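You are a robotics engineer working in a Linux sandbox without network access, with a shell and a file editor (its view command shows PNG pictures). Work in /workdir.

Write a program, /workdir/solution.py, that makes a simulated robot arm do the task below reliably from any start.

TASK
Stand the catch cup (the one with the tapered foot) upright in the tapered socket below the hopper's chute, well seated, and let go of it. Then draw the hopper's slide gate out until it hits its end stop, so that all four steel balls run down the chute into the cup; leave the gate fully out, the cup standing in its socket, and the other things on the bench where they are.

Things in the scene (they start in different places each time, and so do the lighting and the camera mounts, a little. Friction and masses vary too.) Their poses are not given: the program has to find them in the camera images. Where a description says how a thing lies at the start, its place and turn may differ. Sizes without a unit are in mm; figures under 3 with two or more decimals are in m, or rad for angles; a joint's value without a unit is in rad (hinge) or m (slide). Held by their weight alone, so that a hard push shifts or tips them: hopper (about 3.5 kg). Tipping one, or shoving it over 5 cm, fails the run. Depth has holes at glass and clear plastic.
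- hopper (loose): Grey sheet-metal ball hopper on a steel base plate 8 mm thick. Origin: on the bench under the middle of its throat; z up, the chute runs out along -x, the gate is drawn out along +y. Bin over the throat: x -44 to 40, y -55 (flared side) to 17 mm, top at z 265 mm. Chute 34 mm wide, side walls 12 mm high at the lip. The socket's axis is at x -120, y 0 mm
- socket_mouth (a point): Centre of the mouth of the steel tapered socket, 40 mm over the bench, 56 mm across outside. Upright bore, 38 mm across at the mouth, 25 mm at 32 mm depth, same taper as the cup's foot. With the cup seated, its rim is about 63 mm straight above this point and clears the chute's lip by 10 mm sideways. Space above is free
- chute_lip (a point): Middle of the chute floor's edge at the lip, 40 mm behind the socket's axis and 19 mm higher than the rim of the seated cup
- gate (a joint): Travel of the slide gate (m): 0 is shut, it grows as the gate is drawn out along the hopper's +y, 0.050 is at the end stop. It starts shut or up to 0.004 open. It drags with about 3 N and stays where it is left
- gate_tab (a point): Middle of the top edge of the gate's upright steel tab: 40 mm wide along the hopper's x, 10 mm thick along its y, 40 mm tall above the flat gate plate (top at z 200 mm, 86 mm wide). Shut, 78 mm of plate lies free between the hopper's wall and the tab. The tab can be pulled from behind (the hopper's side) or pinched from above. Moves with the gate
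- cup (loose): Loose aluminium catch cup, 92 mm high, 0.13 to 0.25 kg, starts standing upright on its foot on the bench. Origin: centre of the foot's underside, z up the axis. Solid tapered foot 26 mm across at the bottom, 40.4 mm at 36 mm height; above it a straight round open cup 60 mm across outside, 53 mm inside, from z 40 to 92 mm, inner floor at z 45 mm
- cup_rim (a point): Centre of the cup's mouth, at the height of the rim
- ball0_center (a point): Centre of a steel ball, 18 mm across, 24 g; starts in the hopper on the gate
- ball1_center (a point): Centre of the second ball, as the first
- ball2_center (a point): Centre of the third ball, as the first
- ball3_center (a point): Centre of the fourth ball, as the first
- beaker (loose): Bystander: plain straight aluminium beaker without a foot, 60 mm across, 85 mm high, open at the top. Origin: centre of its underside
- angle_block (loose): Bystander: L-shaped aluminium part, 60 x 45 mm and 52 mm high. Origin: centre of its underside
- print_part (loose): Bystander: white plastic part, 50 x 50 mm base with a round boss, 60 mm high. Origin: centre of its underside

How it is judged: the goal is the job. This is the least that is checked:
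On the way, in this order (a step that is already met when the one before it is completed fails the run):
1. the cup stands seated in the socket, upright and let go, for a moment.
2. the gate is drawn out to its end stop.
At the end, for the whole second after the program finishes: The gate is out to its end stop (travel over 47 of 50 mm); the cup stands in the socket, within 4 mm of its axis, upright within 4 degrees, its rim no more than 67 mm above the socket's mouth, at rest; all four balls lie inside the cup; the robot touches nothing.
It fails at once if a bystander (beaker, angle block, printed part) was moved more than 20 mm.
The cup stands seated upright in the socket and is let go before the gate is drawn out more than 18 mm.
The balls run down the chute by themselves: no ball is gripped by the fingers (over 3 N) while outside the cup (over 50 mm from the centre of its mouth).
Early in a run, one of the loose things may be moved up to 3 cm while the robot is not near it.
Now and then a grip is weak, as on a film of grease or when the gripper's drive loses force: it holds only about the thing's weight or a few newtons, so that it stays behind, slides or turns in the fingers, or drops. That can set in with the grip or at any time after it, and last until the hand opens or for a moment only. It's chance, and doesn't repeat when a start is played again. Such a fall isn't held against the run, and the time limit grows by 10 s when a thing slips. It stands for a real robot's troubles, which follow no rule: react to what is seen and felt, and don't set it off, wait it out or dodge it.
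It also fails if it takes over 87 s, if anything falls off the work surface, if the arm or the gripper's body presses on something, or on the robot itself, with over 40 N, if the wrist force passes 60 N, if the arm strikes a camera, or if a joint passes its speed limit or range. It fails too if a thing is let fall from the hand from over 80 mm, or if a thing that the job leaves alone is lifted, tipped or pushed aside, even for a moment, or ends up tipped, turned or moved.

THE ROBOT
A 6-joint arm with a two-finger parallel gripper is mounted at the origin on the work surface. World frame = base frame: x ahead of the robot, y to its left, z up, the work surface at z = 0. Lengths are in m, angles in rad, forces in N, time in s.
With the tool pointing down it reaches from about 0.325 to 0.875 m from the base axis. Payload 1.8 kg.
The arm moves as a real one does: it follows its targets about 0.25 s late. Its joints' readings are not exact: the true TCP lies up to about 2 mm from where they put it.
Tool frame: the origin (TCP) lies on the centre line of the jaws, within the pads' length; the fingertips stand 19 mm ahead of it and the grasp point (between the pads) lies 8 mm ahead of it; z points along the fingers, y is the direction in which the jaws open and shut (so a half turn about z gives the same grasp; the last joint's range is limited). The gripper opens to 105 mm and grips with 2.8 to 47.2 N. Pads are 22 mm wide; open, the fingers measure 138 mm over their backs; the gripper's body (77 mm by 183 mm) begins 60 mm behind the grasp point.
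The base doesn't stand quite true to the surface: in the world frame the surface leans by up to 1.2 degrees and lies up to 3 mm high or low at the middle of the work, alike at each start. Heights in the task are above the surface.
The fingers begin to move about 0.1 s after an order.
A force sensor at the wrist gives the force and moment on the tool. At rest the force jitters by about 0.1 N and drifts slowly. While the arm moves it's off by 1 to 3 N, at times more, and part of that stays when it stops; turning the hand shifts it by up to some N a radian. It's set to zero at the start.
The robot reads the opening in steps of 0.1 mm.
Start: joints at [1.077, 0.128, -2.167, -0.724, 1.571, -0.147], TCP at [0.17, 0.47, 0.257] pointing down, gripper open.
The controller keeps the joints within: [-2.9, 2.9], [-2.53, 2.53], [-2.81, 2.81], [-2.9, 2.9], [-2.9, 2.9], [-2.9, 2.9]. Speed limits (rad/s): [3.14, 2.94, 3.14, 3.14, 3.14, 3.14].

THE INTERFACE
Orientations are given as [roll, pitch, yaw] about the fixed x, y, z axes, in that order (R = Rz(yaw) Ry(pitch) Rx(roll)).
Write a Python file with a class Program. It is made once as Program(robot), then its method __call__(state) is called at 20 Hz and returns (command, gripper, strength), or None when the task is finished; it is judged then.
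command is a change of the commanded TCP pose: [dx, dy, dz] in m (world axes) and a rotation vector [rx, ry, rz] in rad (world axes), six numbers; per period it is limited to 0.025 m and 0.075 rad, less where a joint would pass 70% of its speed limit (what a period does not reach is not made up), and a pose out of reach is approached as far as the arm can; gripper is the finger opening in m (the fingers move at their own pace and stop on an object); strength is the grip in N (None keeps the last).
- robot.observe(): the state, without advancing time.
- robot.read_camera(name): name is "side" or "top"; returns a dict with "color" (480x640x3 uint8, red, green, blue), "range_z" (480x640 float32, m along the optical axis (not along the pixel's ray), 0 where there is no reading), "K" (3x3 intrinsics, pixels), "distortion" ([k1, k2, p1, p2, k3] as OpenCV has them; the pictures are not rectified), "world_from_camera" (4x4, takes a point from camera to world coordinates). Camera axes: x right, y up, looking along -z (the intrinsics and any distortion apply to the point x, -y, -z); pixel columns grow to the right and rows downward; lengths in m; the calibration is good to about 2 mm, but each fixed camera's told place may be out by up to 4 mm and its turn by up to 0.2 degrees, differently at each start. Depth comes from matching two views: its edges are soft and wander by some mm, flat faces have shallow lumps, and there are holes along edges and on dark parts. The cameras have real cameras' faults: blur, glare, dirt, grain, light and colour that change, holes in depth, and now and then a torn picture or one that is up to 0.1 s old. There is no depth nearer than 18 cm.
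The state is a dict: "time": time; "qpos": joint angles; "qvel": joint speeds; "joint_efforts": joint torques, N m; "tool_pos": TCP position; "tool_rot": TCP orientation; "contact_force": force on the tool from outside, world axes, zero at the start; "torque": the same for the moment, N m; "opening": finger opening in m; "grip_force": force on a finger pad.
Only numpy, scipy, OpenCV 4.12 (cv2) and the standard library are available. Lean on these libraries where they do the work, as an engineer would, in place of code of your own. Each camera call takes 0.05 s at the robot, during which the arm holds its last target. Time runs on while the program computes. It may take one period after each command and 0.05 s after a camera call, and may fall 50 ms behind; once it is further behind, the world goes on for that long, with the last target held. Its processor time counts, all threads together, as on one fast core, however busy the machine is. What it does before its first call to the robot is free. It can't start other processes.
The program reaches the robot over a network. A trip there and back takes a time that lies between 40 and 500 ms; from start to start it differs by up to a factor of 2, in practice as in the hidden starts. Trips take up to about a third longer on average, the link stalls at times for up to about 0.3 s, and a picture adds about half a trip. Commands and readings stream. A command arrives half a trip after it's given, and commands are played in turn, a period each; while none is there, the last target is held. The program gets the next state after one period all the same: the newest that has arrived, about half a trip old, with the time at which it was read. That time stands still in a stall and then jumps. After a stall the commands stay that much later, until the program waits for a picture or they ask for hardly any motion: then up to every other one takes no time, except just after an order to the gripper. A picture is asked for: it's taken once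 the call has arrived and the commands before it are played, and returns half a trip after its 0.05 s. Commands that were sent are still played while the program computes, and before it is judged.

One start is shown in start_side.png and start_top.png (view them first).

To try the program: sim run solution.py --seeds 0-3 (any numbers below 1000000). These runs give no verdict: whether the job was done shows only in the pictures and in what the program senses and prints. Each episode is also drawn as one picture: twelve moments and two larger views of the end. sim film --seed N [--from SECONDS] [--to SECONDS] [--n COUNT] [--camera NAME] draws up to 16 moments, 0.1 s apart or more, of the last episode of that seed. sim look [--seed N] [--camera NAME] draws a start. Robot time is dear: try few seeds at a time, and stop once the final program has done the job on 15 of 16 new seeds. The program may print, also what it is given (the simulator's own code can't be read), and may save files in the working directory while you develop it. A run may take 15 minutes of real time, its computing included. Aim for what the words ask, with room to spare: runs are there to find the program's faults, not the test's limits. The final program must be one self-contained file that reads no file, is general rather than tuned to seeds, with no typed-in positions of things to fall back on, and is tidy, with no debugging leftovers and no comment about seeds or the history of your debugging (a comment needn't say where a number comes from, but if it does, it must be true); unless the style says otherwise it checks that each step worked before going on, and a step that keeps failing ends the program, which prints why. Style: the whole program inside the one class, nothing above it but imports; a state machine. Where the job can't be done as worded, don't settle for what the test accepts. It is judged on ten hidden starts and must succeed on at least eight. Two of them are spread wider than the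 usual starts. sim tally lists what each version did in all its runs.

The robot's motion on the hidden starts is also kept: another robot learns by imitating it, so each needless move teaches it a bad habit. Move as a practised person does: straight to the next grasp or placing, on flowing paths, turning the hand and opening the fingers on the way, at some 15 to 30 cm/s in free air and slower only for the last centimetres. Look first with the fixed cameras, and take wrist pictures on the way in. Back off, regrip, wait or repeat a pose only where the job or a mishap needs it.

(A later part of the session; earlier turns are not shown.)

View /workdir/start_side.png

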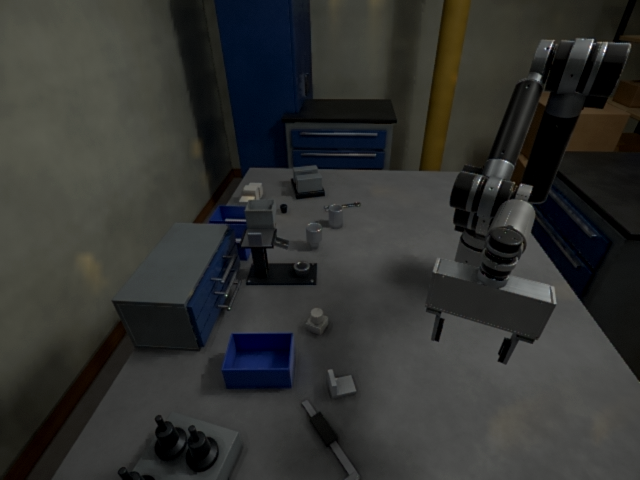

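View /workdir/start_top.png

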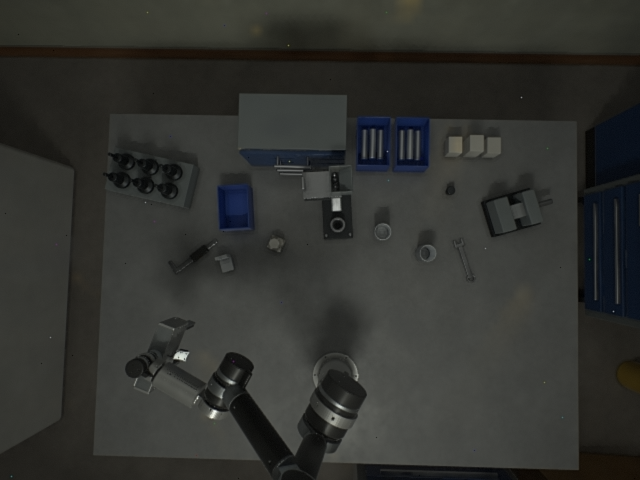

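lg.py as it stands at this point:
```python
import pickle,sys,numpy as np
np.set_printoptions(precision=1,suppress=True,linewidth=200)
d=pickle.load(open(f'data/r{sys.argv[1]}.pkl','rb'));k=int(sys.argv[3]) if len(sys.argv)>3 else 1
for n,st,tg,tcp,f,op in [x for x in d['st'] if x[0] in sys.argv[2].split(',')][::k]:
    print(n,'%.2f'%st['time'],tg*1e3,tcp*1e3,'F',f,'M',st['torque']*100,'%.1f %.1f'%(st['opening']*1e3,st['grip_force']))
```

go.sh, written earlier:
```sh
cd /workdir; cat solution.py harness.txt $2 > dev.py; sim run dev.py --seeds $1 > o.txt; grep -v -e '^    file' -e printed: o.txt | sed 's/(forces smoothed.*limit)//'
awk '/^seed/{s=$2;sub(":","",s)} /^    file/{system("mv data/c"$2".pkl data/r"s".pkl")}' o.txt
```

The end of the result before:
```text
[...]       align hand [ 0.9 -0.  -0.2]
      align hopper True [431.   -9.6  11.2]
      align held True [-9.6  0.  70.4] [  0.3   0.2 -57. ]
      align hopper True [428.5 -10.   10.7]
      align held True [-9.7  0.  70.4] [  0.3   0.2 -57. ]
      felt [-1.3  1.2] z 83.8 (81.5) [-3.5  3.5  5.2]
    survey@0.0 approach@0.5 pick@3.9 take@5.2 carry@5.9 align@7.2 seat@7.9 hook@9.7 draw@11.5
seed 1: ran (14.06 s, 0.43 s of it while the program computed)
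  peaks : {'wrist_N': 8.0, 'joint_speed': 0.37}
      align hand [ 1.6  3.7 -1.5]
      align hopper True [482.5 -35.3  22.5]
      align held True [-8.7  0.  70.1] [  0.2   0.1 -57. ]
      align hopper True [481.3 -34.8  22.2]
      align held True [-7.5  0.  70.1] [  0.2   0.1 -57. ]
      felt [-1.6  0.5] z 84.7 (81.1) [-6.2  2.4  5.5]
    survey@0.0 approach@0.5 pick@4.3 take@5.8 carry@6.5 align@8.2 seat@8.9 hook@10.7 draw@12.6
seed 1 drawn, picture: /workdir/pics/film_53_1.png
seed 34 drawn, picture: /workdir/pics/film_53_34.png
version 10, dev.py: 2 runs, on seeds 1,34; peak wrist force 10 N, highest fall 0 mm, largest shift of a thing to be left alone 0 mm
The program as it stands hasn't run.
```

```bash
cd /workdir; sim run solution.py --seeds 100-107 | sed 's/(forces smoothed.*limit)//' | grep -v printed; sim run solution.py --seeds 108-115 | sed 's/(forces smoothed.*limit)//'| grep -v printed; sim tally | tail -2
```

```text
seed 100: ran (17.19 s, 0.4 s of it while the program computed)
  peaks : {'wrist_N': 6.88, 'joint_speed': 0.42}
    The gate is out and the cup is seated; balls lie in it.
seed 101: ran (17.66 s, 0.36 s of it while the program computed)
  peaks : {'wrist_N': 6.77, 'joint_speed': 0.47}
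    The gate is out and the cup is seated; balls lie in it.
seed 102: ran (18.49 s, 0.5 s of it while the program computed)
  peaks : {'wrist_N': 6.62, 'joint_speed': 0.33}
    The gate is out and the cup is seated; the arm hides the inside of the cup.
seed 103: ran (16.24 s, 0.36 s of it while the program computed)
  peaks : {'wrist_N': 6.73, 'joint_speed': 0.44}
    The gate is out and the cup is seated; balls lie in it.
seed 104: ran (17.23 s, 0.42 s of it while the program computed)
  peaks : {'wrist_N': 6.98, 'joint_speed': 0.38}
    The gate is out and the cup is seated; balls lie in it.
seed 105: ran (38.39 s, 0.9 s of it while the program computed)
  peaks : {'wrist_N': 30.62, 'joint_speed': 0.48}
    Trying again: the cup is not seated.
    Trying again: the cup slipped or bumped on the way.
    The gate is out and the cup is seated; the arm hides the inside of the cup.
seed 106: ran (17.62 s, 0.35 s of it while the program computed)
  peaks : {'wrist_N': 7.3, 'joint_speed': 0.33}
    The gate is out and the cup is seated; balls lie in it.
seed 107: ran (18.25 s, 0.49 s of it while the program computed)
  peaks : {'wrist_N': 16.55, 'joint_speed': 0.4}
    The gate is out and the cup is seated; balls lie in it.
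seed 100 drawn, picture: /workdir/pics/film_61_100.png
seed 101 drawn, picture: /workdir/pics/film_61_101.png
seed 102 drawn, picture: /workdir/pics/film_61_102.png
seed 103 drawn, picture: /workdir/pics/film_61_103.png
seed 104 drawn, picture: /workdir/pics/film_61_104.png
seed 105 drawn, picture: /workdir/pics/film_61_105.png
seed 106 drawn, picture: /workdir/pics/film_61_106.png
seed 107 drawn, picture: /workdir/pics/film_61_107.png
8 run
seed 108: ran (17.39 s, 0.35 s of it while the program computed)
  peaks : {'wrist_N': 6.76, 'joint_speed': 0.31}
    The gate is out and the cup is seated; balls lie in it.
seed 109: ran (18.52 s, 0.33 s of it while the program computed)
  peaks : {'wrist_N': 6.89, 'joint_speed': 0.34}
    The gate is out and the cup is seated; the arm hides the inside of the cup.
seed 110: ran (17.02 s, 0.34 s of it while the program computed)
  peaks : {'wrist_N': 12.06, 'joint_speed': 0.36}
    The gate is out and the cup is seated; balls lie in it.
seed 111: ran (16.53 s, 0.41 s of it while the program computed)
  peaks : {'wrist_N': 6.3, 'joint_speed': 0.26}
    The gate is out and the cup is seated; balls lie in it.
seed 112: ran (18.35 s, 0.32 s of it while the program computed)
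  peaks : {'wrist_N': 7.41, 'joint_speed': 0.35}
    The gate is out and the cup is seated; the arm hides the inside of the cup.
seed 113: ran (18.0 s, 0.35 s of it while the program computed)
  peaks : {'wrist_N': 9.16, 'joint_speed': 0.48}
    The gate is out and the cup is seated; balls lie in it.
seed 114: ran (24.07 s, 0.59 s of it while the program computed)
  peaks : {'wrist_N': 18.0, 'joint_speed': 0.43}
    Trying again: the fingers missed the cup.
    The gate is out and the cup is seated; balls lie in it.
seed 115: ran (25.47 s, 0.61 s of it while the program computed)
  peaks : {'wrist_N': 6.04, 'joint_speed': 0.48}
    Trying again: the fingers missed the cup.
    The gate is out and the cup is seated; balls lie in it.
seed 108 drawn, picture: /workdir/pics/film_69_108.png
seed 109 drawn, picture: /workdir/pics/film_69_109.png
seed 110 drawn, picture: /workdir/pics/film_69_110.png
seed 111 drawn, picture: /workdir/pics/film_69_111.png
seed 112 drawn, picture: /workdir/pics/film_69_112.png
seed 113 drawn, picture: /workdir/pics/film_69_113.png
seed 114 drawn, picture: /workdir/pics/film_69_114.png
seed 115 drawn, picture: /workdir/pics/film_69_115.png
8 run
version 10, dev.py: 2 runs, on seeds 1,34; peak wrist force 10 N, highest fall 0 mm, largest shift of a thing to be left alone 0 mm
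version 11, solution.py as it stands: 16 runs, on seeds 100-115; peak wrist force 31 N, highest fall 56 mm, largest shift of a thing to be left alone 0 mm
```

```bash
cd /workdir; python3 - <<'E'
import cv2,glob,numpy as np
ims=[]
for s in range(100,116):
    a=cv2.imread(glob.glob(f'pics/film_*_{s}.png')[0]);o=[]
    for c in(a[790:950,220:420],a[810:970,800:960]):
        o.append(cv2.resize(np.uint8(np.clip(c*(115/c.mean()),0,255)),None,fx=1.9,fy=1.9,interpolation=cv2.INTER_CUBIC))
    o=np.hstack(o);cv2.putText(o,str(s),(2,20),0,.7,(0,255,255));ims.append(o)
ims+=[ims[0]*0]*2
cv2.imwrite('b.png',np.vstack([np.hstack(ims[k:k+3]) for k in range(0,18,3)]))
E
sim film --seed 105 --from 7.5 --to 13 --n 12 --camera side; sim film --seed 114 --from 4 --to 8 --n 12 --camera side; sim film --seed 115 --from 4 --to 8 --n 12 --camera top
```

View /workdir/b.png

View /workdir/pics/film_61_105.png

```text
picture: /workdir/pics/part_1_105.png
picture: /workdir/pics/part_2_114.png
picture: /workdir/pics/part_3_115.png
```

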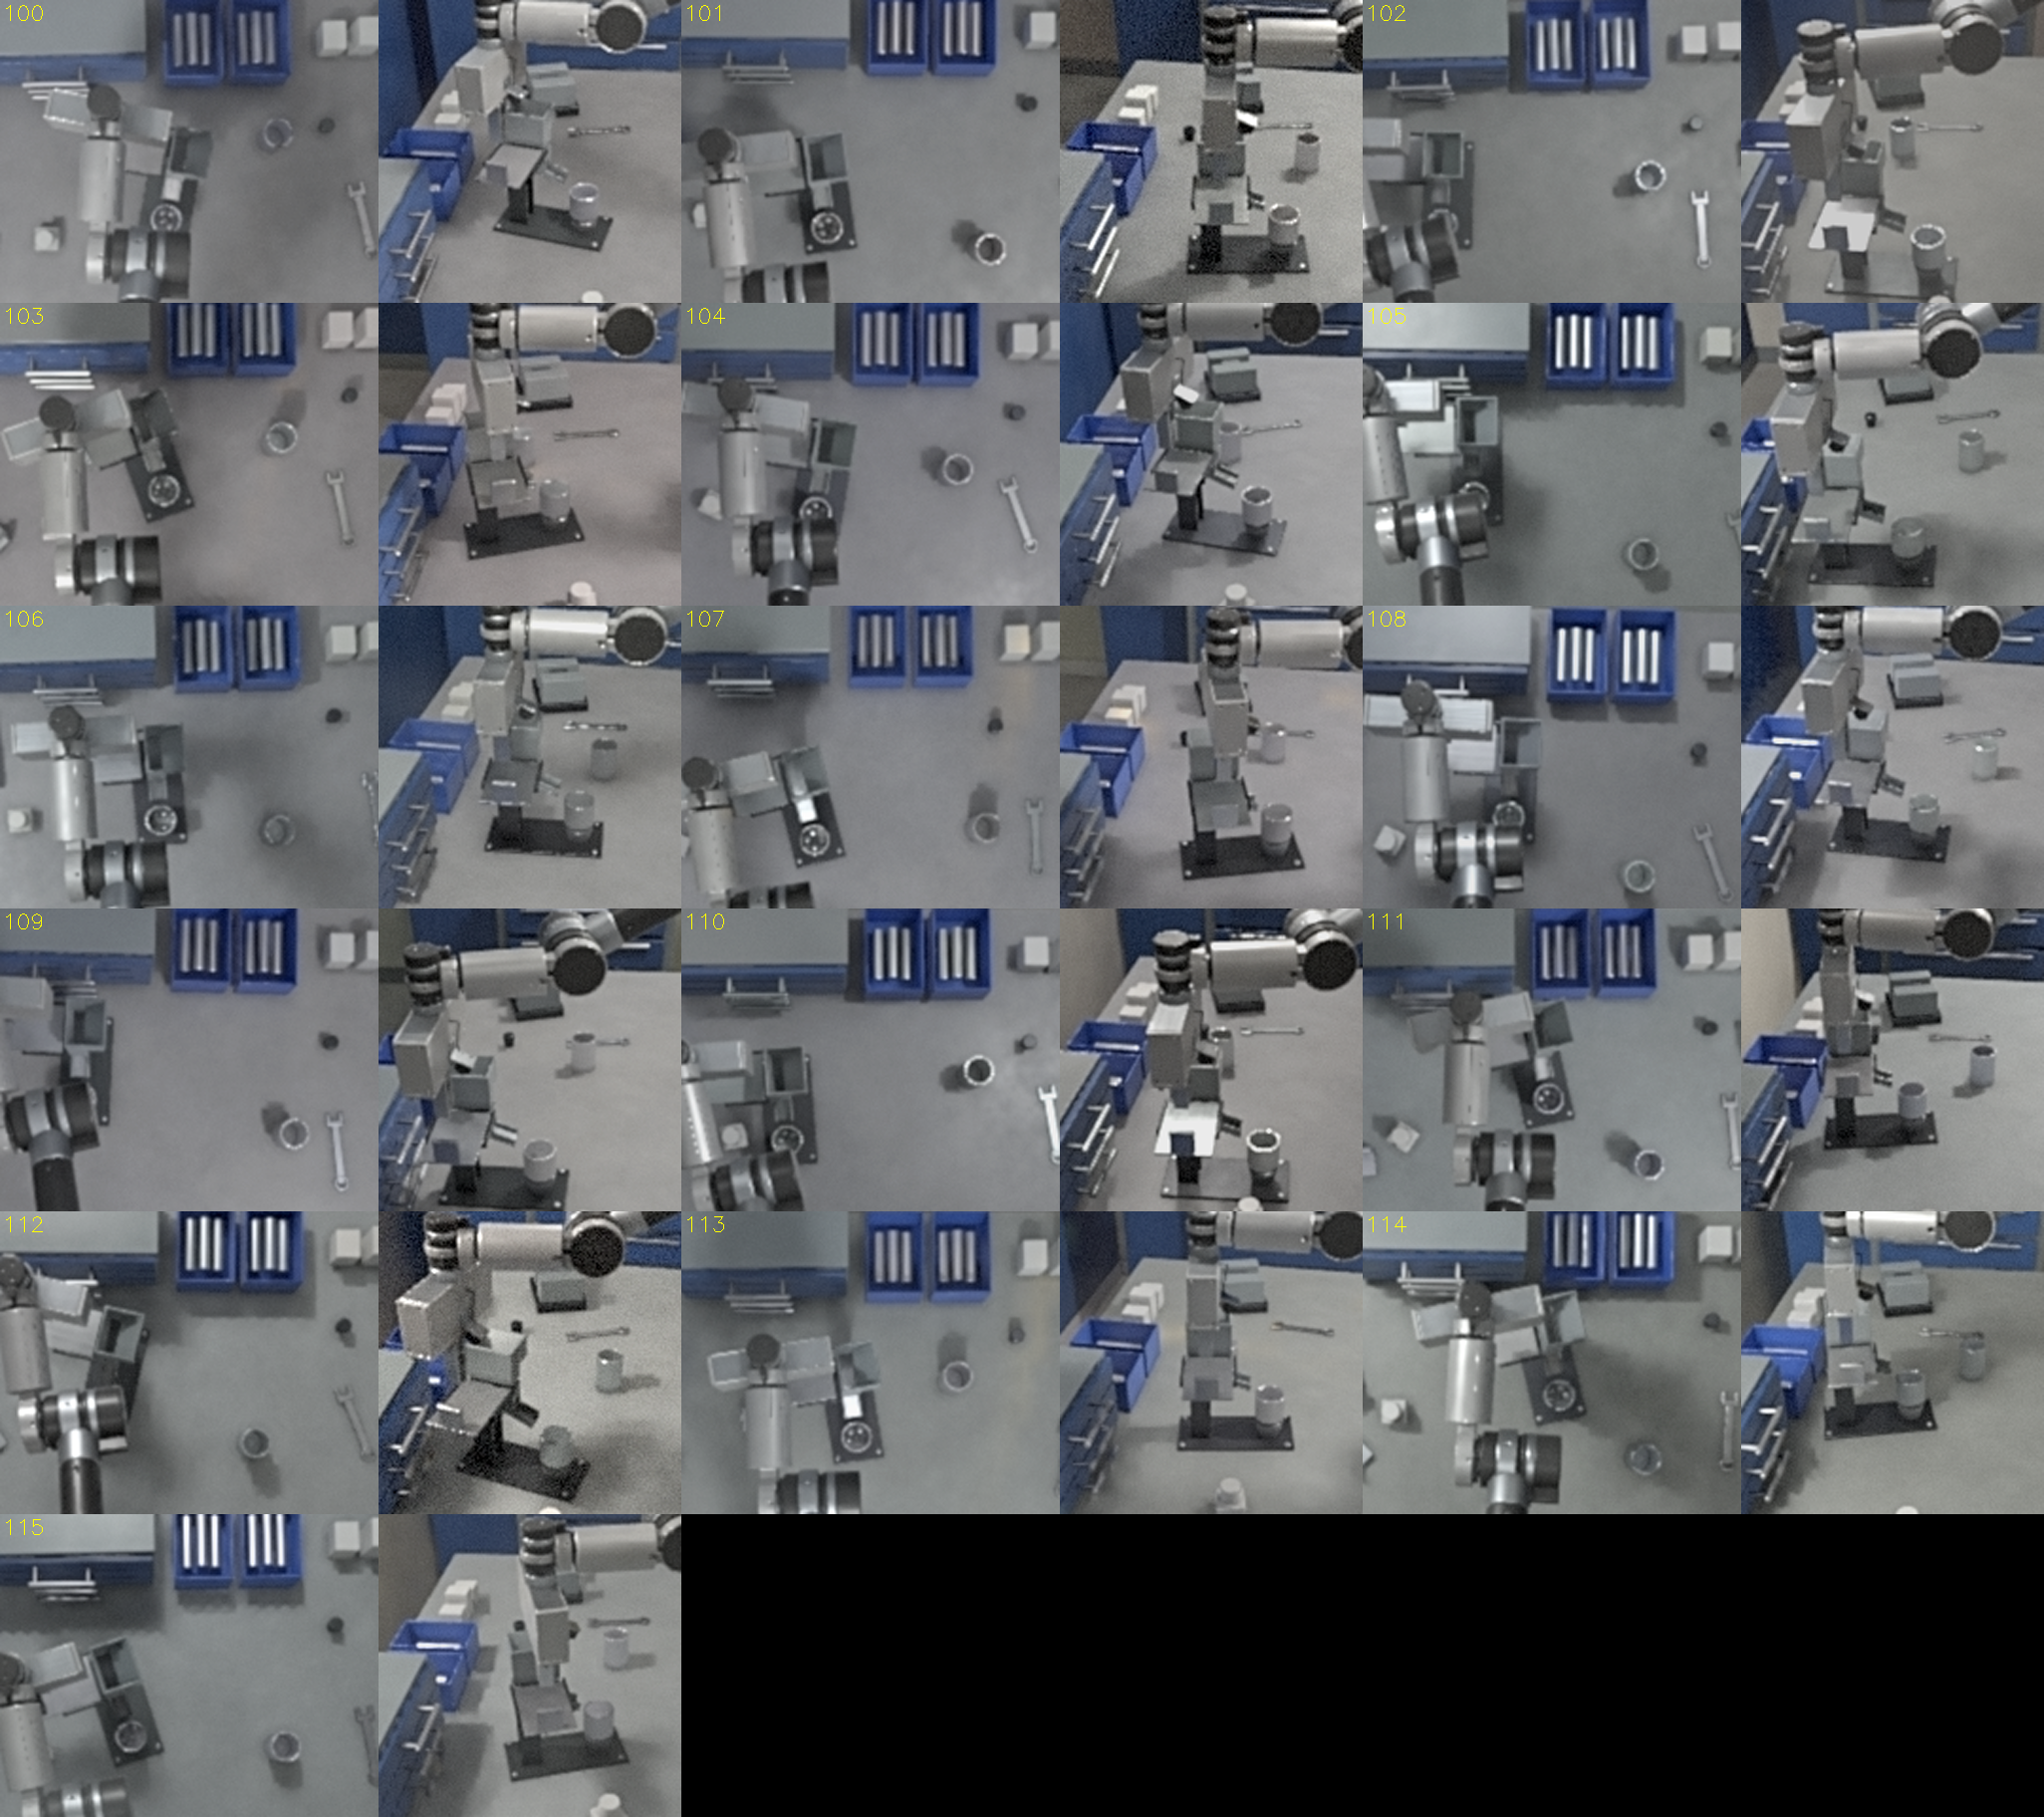

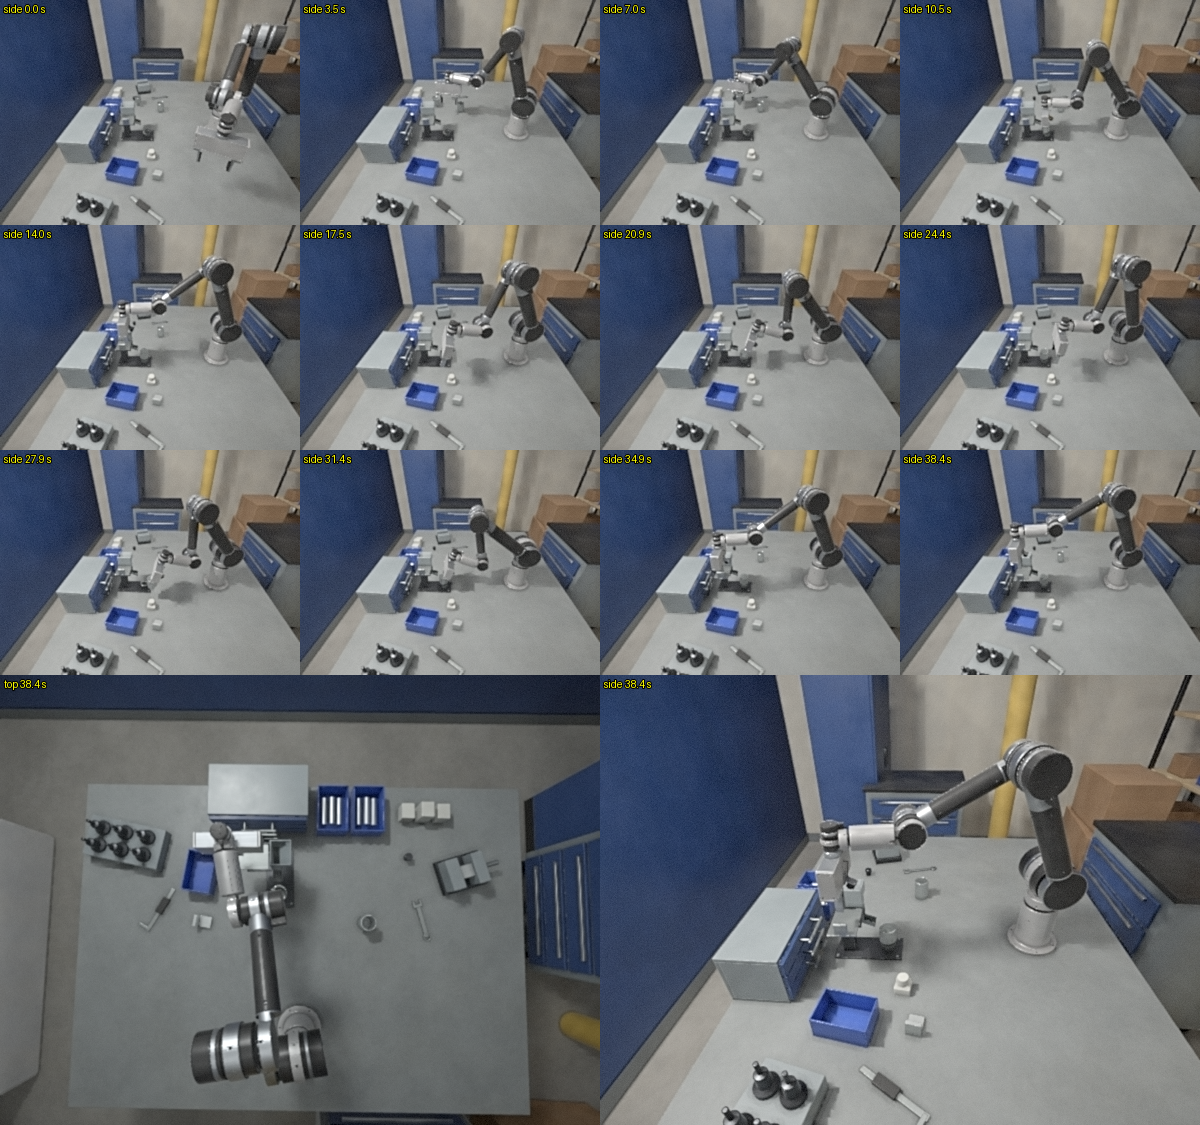

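```bash
cd /workdir; python3 - <<'E'
import cv2,numpy as np
rows=[]
for f,(x,y) in(('1_105',(.47,.55)),('2_114',(.5,.44)),('3_115',(.58,.46))):
    a=cv2.imread(f'pics/part_{f}.png');print(a.shape);n=4 if a.shape[0]<800 else 3;w=a.shape[1]//n;h=w*3//4;r=w//8;o=[]
    for k in range(12):
        cx,cy=int((k%n+x)*w),int((k//n+y)*h);o.append(cv2.resize(a[cy-r:cy+r,cx-r:cx+r],(300,300),interpolation=cv2.INTER_CUBIC))
    rows+=[np.hstack(o[:6]),np.hstack(o[6:])]
cv2.imwrite('b.png',np.vstack(rows))
E
bash go.sh 105,114,115 | grep -v -e drawn -e '  > '; python3 lg.py 114 take; python3 lg.py 115 take
```

View /workdir/b.png

```text
(675, 1200, 3)
(675, 1200, 3)
(675, 1200, 3)
seed 105: ran (18.2 s, 0.42 s of it while the program computed)
  peaks : {'wrist_N': 7.21, 'joint_speed': 0.48}
      survey hand [ 5.   3.7 -1.7]
      survey hopper True [505.2  73.9   7.7]
      survey cup True [ 627.5 -333.7    0. ]
      survey hand [-3.7 -1.3 -1.4]
      survey hopper True [505.3  69.9   4.7]
      trackcup side True [11.  28.7  0. ] hand at [-22.4  -9.3 159.2]
      approach hopper True [506.4  71.5   5.4]
      take hopper True [506.2  70.4   5.5]
      align hand [ 0.3  0.9 -0.7]
      align hopper True [503.9  70.8   4.9]
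      align held True [-6.7  0.  69.7] [  0.1   0.1 -57. ]
      align hopper True [507.2  69.4   5.7]
      align held True [-8.1  0.  69.7] [  0.1   0.1 -57. ]
      felt [-0.7  0.8] z 82.5 (80.7) [-1.9  5.5  2.2]
      seated True [-1.1  2.2  0.2] 321 351
      gate 49.1
      seated True [-1.   1.5 -1. ] 327 354
    The gate is out and the cup is seated; balls lie in it.
    survey@0.0 approach@0.5 pick@4.4 take@5.5 carry@6.2 align@8.4 seat@9.1 hook@11.1 draw@13.3 check@16.3
seed 114: ran (22.48 s, 0.64 s of it while the program computed)
  peaks : {'wrist_N': 8.52, 'joint_speed': 0.33}
      survey hand [-3.2 -7.5  0.2]
      survey hopper True [531.1 -87.4  11.5]
      survey cup True [ 506.3 -207.4    0. ]
      survey hand [-0.2  1.1  0.3]
      survey hopper True [527.  -89.8  10. ]
      trackcup side True [-1.3 -0.6  0. ] hand at [ -7.   20.4 159.1]
      approach hopper True [529.3 -93.5  12.6]
      take hopper True [529.6 -92.3  12.1]
    Trying again: the fingers missed the cup.
      search hopper True [531.8 -86.5  11.5]
      search cup True [ 486.8 -230.7    0. ]
      trackcup side True [-2.4 -3.3  0. ] hand at [-51.    5.4 160.1]
      approach hopper True [531.3 -93.   12.4]
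      take hopper True [531.7 -93.   12.6]
      align hand [ 1.9 -0.5  1. ]
      align hopper True [533.5 -93.2  13.2]
      align held True [-1.9  0.  69.9] [  0.2   0.1 -57. ]
      align hopper True [536.8 -93.1  13.7]
      align held True [-1.   0.  69.9] [  0.2   0.1 -57. ]
      felt [-0.3  2.2] z 82.6 (80.9) [-0.5  0.3  0.5]
      seated True [-3.4  0.9  0. ] 240 278
      gate 49.6
      seated True [-3.2  0.8  0. ] 246 278
    The gate is out and the cup is seated; balls lie in it.
    survey@0.0 approach@0.5 pick@3.9 take@5.5 back_off@6.3 search@8.6 approach@8.9 pick@10.2 take@11.2 carry@11.9 align@13.0 seat@13.7 hook@15.7 draw@17.6 check@20.6
seed 115: ran (24.42 s, 0.65 s of it while the program computed)
  peaks : {'wrist_N': 6.08, 'joint_speed': 0.48}
      survey hand [-0.8 -1.9  0.3]
      survey hopper True [451.7  34.7  17.1]
      survey cup True [ 532.1 -232.3    0. ]
      survey hand [ 0.9 -3.2  0.6]
      survey hopper True [453.2  30.4  17.1]
      trackcup top True [-0.6 -0.5  0. ] hand at [-58.8 -10.1 160.2]
      approach hopper True [450.6  36.   14.9]
      take hopper True [451.7  32.9  16.9]
    Trying again: the fingers missed the cup.
      search hopper True [450.4  35.1  14.8]
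      search cup True [ 502.4 -236.9    0. ]
      trackcup side True [ 0.4 -2.2  0. ] hand at [-52.2   2.3 160.1]
      approach hopper True [449.5  34.3  16.3]
      take hopper True [452.1  32.6  17.2]
      align hand [-0.1  0.9 -0.2]
      align hopper True [451.8  30.6  17.3]
      align held True [-3.6  0.  69.7] [  0.1   0.1 -57. ]
      align hopper True [452.   31.7  17.3]
      align held True [-3.4  0.  69.7] [  0.1   0.1 -57. ]
      felt [-0.7  0.8] z 82.4 (80.7) [-2.5  2.8  2.1]
      seated True [-0.  3. -1.] 287 316
      gate 50.7
      seated True [-0.3  5.5  0.9] 286 308
    The gate is out and the cup is seated; balls lie in it.
    survey@0.0 approach@0.7 pick@4.3 take@5.5 back_off@6.4 search@8.8 approach@9.2 pick@10.5 take@12.2 carry@13.0 align@14.6 seat@15.5 hook@17.5 draw@19.4 check@22.3
3 run
take 5.45 [ 505.1 -208.    68. ] [ 506.9 -208.7   93.2] F [-0.4 -0.1 -0.2] M [0.7 0.3 0.8] 100.0 0.0
take 5.50 [ 505.1 -208.    68. ] [ 506.4 -208.5   88.1] F [-0.8 -0.2  0.3] M [ 1.8 -0.3 -0. ] 100.0 0.0
take 5.54 [ 505.1 -208.    68. ] [ 506.  -208.4   84. ] F [ 0.2 -0.5 -0.2] M [ 0.2 -1.2  0.1] 100.0 0.0
take 5.60 [ 505.1 -208.    68. ] [ 505.6 -208.2   78.5] F [-1.   0.1  0.1] M [ 0.  -0.7  1.4] 100.0 0.0
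take 5.65 [ 505.1 -208.    68. ] [ 505.1 -208.    74.5] F [-0.9 -0.4  0.3] M [ 0.  -0.6  1.6] 100.0 0.0
take 5.69 [ 505.1 -208.    68. ] [ 505.1 -208.1   69.6] F [-0.1 -0.7 -0.1] M [ 0.6 -0.3  0.4] 100.0 0.0
take 5.91 [ 505.1 -208.    68. ] [ 505.4 -208.3   69.9] F [ 0.3 -1.1  0.4] M [-0.8 -6.2  2.2] 91.0 0.1
take 5.96 [ 505.1 -208.    68. ] [ 505.5 -208.3   70.1] F [ 0.1 -0.8  0.2] M [-0.4 -7.4  2.8] 82.3 0.2
take 6.02 [ 505.1 -208.    68. ] [ 505.6 -208.4   70.1] F [ 0.1 -0.6  0. ] M [ 0.4 -5.8  2.3] 71.5 0.1
take 6.07 [ 505.1 -208.    68. ] [ 505.5 -208.4   69.9] F [-0.1 -0.5  0.1] M [ 1.1 -5.5  2. ] 62.0 0.1
take 6.11 [ 505.1 -208.    68. ] [ 505.5 -208.4   69.8] F [ 0.  -0.5  0.1] M [ 0.3 -5.4  2.1] 54.1 0.1
take 6.17 [ 505.1 -208.    68. ] [ 505.4 -208.3   69.6] F [-0.5 -0.8 -0.2] M [ 1.5 -0.6  1.2] 44.6 0.0
take 6.21 [ 505.1 -208.    68. ] [ 505.4 -208.3   69.5] F [-0.2 -0.2  1.6] M [ 2.5 -2.7  0.9] 42.0 6.4
take 11.22 [ 484.4 -234.    68. ] [ 484.5 -233.5   93.4] F [-1.7 -0.8 -0.9] M [ 1.6 -3.7  3.7] 100.0 0.0
take 11.27 [ 484.4 -234.    68. ] [ 484.8 -233.5   88.8] F [-0.8 -1.7  0.2] M [ 1.  -3.4  2.7] 100.0 0.0
take 11.32 [ 484.4 -234.    68. ] [ 484.8 -233.5   84. ] F [-1.3 -0.9  0.2] M [ 1.7 -3.1  4.5] 100.0 0.0
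take 11.36 [ 484.4 -234.    68. ] [ 484.7 -233.5   80.1] F [-1.2 -0.9 -0.4] M [ 1.6 -3.7  3.8] 100.0 0.0
take 11.42 [ 484.4 -234.    68. ] [ 484.3 -233.2   75.3] F [-1.  -1.9 -0.4] M [ 2.3 -4.2  4.3] 100.0 0.0
take 11.47 [ 484.4 -234.    68. ] [ 484.4 -233.3   69.6] F [-0.7 -1.6  0. ] M [ 2.3 -2.8  4. ] 100.0 0.0
take 11.68 [ 484.4 -234.    68. ] [ 484.6 -233.4   69.7] F [-0.9 -1.7 -0.1] M [ 1.9 -3.6  4. ] 89.6 0.0
take 11.73 [ 484.4 -234.    68. ] [ 484.7 -233.4   69.9] F [-1.  -1.5  0. ] M [ 2.8 -3.4  4. ] 80.9 0.0
take 11.78 [ 484.4 -234.    68. ] [ 484.8 -233.5   69.9] F [-0.9 -1.6  0. ] M [ 2.7 -3.   4.3] 73.1 0.0
take 11.83 [ 484.4 -234.    68. ] [ 485.  -233.7   69.9] F [-1.  -1.8 -0.1] M [ 3.  -3.5  4.5] 62.0 0.0
take 5.49 [ 531.4 -232.8   68. ] [ 528.8 -235.6   98.9] F [1.3 1.9 0.3] M [ 0.8 -2.2  0.5] 100.0 0.0
take 5.53 [ 531.4 -232.8   68. ] [ 529.4 -235.1   95.1] F [ 1.3  1.4 -0. ] M [ 0.5 -1.5  0.2] 100.0 0.0
take 5.59 [ 531.4 -232.8   68. ] [ 530.2 -234.4   89.7] F [0.5 1.2 0.2] M [ 1.  -2.1  1.1] 100.0 0.0
take 5.64 [ 531.4 -232.8   68. ] [ 530.6 -233.8   84.9] F [0.6 1.7 0.4] M [ 1.3 -2.4  1.1] 100.0 0.0
take 5.69 [ 531.4 -232.8   68. ] [ 530.8 -233.3   80.3] F [ 0.6  1.1 -0.5] M [ 1.8 -1.6  0.9] 100.0 0.0
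take 5.74 [ 531.4 -232.8   68. ] [ 530.7 -232.8   76. ] F [ 1.   0.9 -0.8] M [ 0.5 -2.4 -0.1] 100.0 0.0
take 5.79 [ 531.4 -232.8   68. ] [ 530.7 -232.3   72.8] F [ 0.1  0.5 -0.9] M [ 0.7 -1.8  1.5] 100.0 0.0
take 5.84 [ 531.4 -232.8   68. ] [ 531.8 -232.3   69.8] F [0.4 1.2 0.2] M [ 0.8 -1.9  0.5] 100.0 0.0
take 6.13 [ 531.4 -232.8   68. ] [ 532.3 -232.5   70.1] F [0.7 1.2 0.2] M [ 1.1 -2.   0.6] 85.3 0.0
take 6.18 [ 531.4 -232.8   68. ] [ 532.5 -232.6   70.2] F [1.  0.8 0.4] M [-3.9 -3.6  0.5] 76.2 0.1
take 6.23 [ 531.4 -232.8   68. ] [ 532.5 -232.6   70. ] F [0.8 1.2 0.4] M [-2.  -5.2  1.9] 66.8 0.1
take 6.28 [ 531.4 -232.8   68. ] [ 532.4 -232.5   69.8] F [0.9 0.9 0.6] M [-3.6 -6.1  0.7] 57.4 0.1
take 6.33 [ 531.4 -232.8   68. ] [ 532.3 -232.5   69.6] F [0.9 1.1 0.5] M [-1.2 -5.1  0.8] 47.9 0.1
take 6.38 [ 531.4 -232.8   68. ] [ 532.3 -232.5   69.5] F [0.5 1.3 0.9] M [8.2 5.5 0.8] 42.8 14.0
take 12.18 [ 502.7 -239.1   68. ] [ 504.5 -239.9  100.8] F [ 0.8 -0.3 -0.5] M [-0.5  0.2  0.8] 100.0 0.0
take 12.22 [ 502.7 -239.1   68. ] [ 504.6 -240.    96.2] F [0.6 0.1 0.1] M [-0.3  0.6 -0.3] 100.0 0.0
take 12.28 [ 502.7 -239.1   68. ] [ 504.6 -240.    91.3] F [0.6 0.1 0.6] M [-0.4  1.   0.4] 100.0 0.0
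take 12.32 [ 502.7 -239.1   68. ] [ 504.6 -240.    86.5] F [ 0.5 -0.3  1.1] M [-0.3  0.6  0.2] 100.0 0.0
take 12.38 [ 502.7 -239.1   68. ] [ 504.5 -239.9   81.7] F [-0.2  0.2  0.7] M [-0.4  1.   0.3] 100.0 0.0
take 12.43 [ 502.7 -239.1   68. ] [ 504.2 -239.7   77.4] F [0.1 0.1 0.2] M [-2.6  2.1 -0.3] 100.0 0.0
take 12.47 [ 502.7 -239.1   68. ] [ 504.  -239.4   74. ] F [0.2 0.5 0.6] M [-0.   1.2 -0.1] 100.0 0.0
take 12.53 [ 502.7 -239.1   68. ] [ 504.1 -239.4   70.6] F [ 0.1  0.2 -0.1] M [-0.3  0.8  0.3] 100.0 0.0
take 12.82 [ 502.7 -239.1   68. ] [ 503.8 -239.2   70.3] F [ 0.  -0.  -0.1] M [-0.1  1.8 -0.5] 85.3 0.0
take 12.87 [ 502.7 -239.1   68. ] [ 503.6 -239.1   70. ] F [ 0.1 -0.   0. ] M [-0.8  0.5 -0.6] 76.2 0.0
take 12.92 [ 502.7 -239.1   68. ] [ 503.5 -239.    69.8] F [ 0.2 -0.1 -0. ] M [-0.6  0.6 -0.2] 66.8 0.0
```

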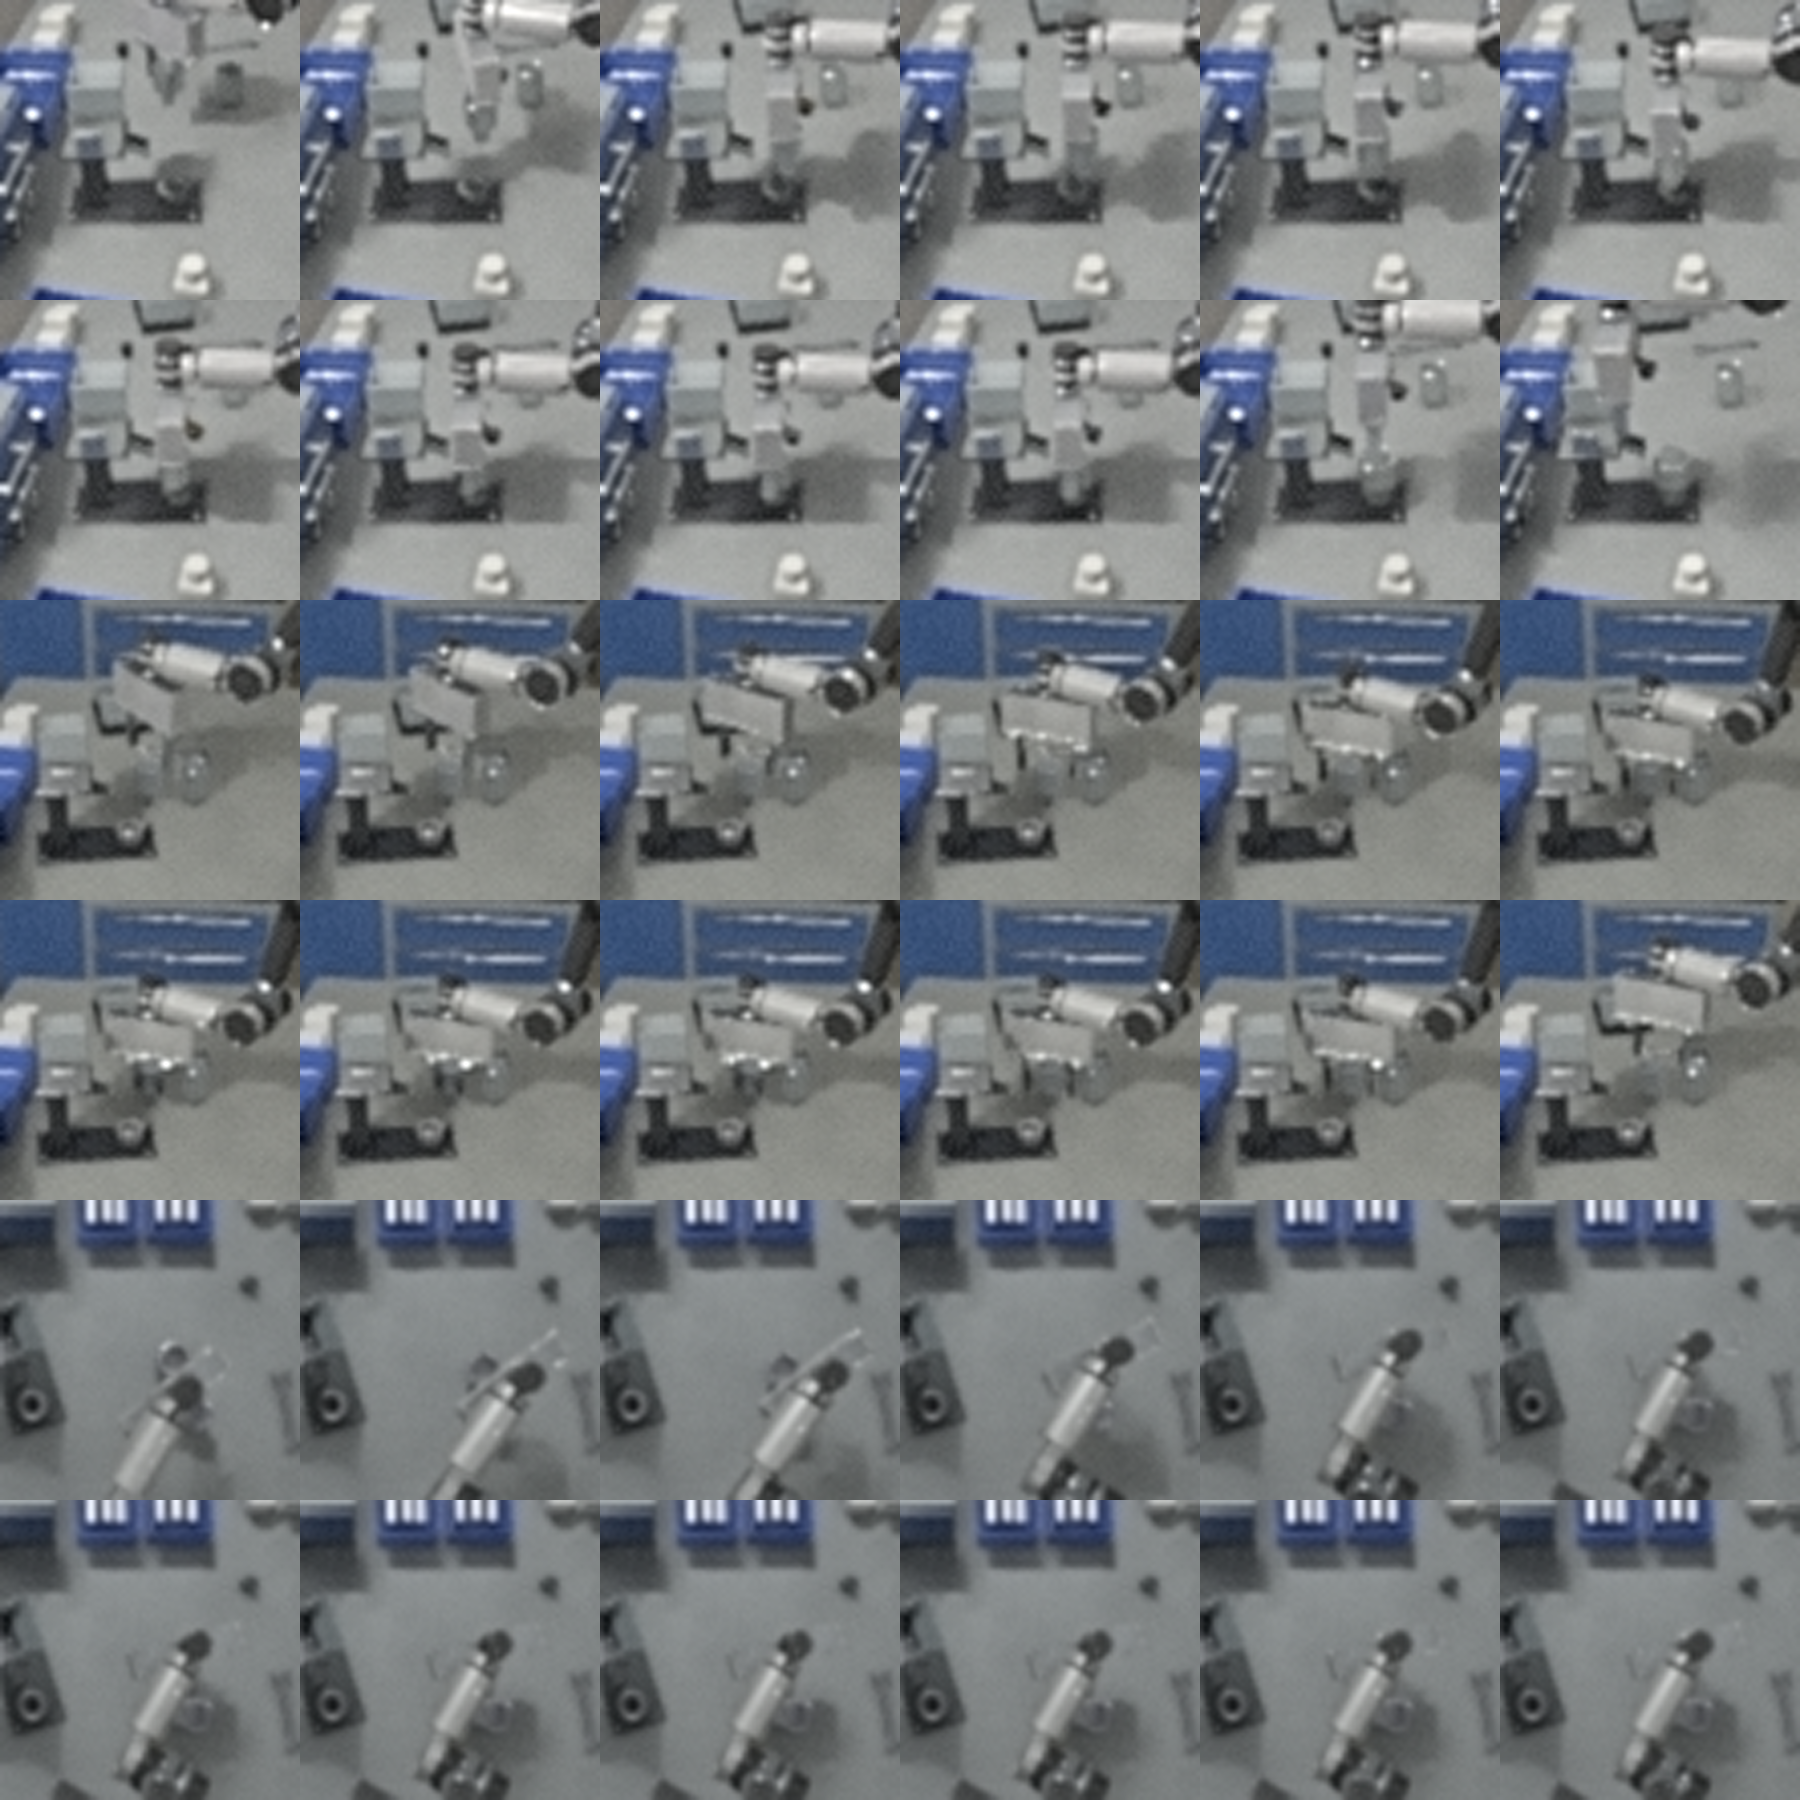

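```bash
cd /workdir; python3 - <<'E'
import pickle,numpy as np
for s in(114,115):
    S=[x for x in pickle.load(open(f'data/r{s}.pkl','rb'))['st'] if x[0]=='pick' and x[1]['time']<7]
    print(s,'force range',np.ptp([x[4] for x in S],axis=0).round(1),'max pad force',max(x[1]['grip_force'] for x in S))
E
mkdir -p dev; for f in *.py *.txt *.sh a.png b.png data; do [ $f != solution.py ] && mv $f dev/; done; rm -rf __pycache__; ls; grep -n -i -e seed -e 'open(' -e pickle solution.py; grep -n '^[^ ]' solution.py; sim tally | grep stands
```

```text
114 force range [2.2 1.7 1.4] max pad force 0.0
115 force range [2.1 1.5 1.9] max pad force 0.0
dev
pics
solution.py
start_side.png
start_top.png
1:import itertools
3:import cv2
4:import numpy as np
5:from scipy import ndimage
6:from scipy.interpolate import BSpline
7:from scipy.optimize import least_squares
8:from scipy.spatial.transform import Rotation
11:class Program:
version 11, solution.py as it stands: 16 runs, on seeds 100-115; peak wrist force 31 N, highest fall 56 mm, largest shift of a thing to be left alone 0 mm
```

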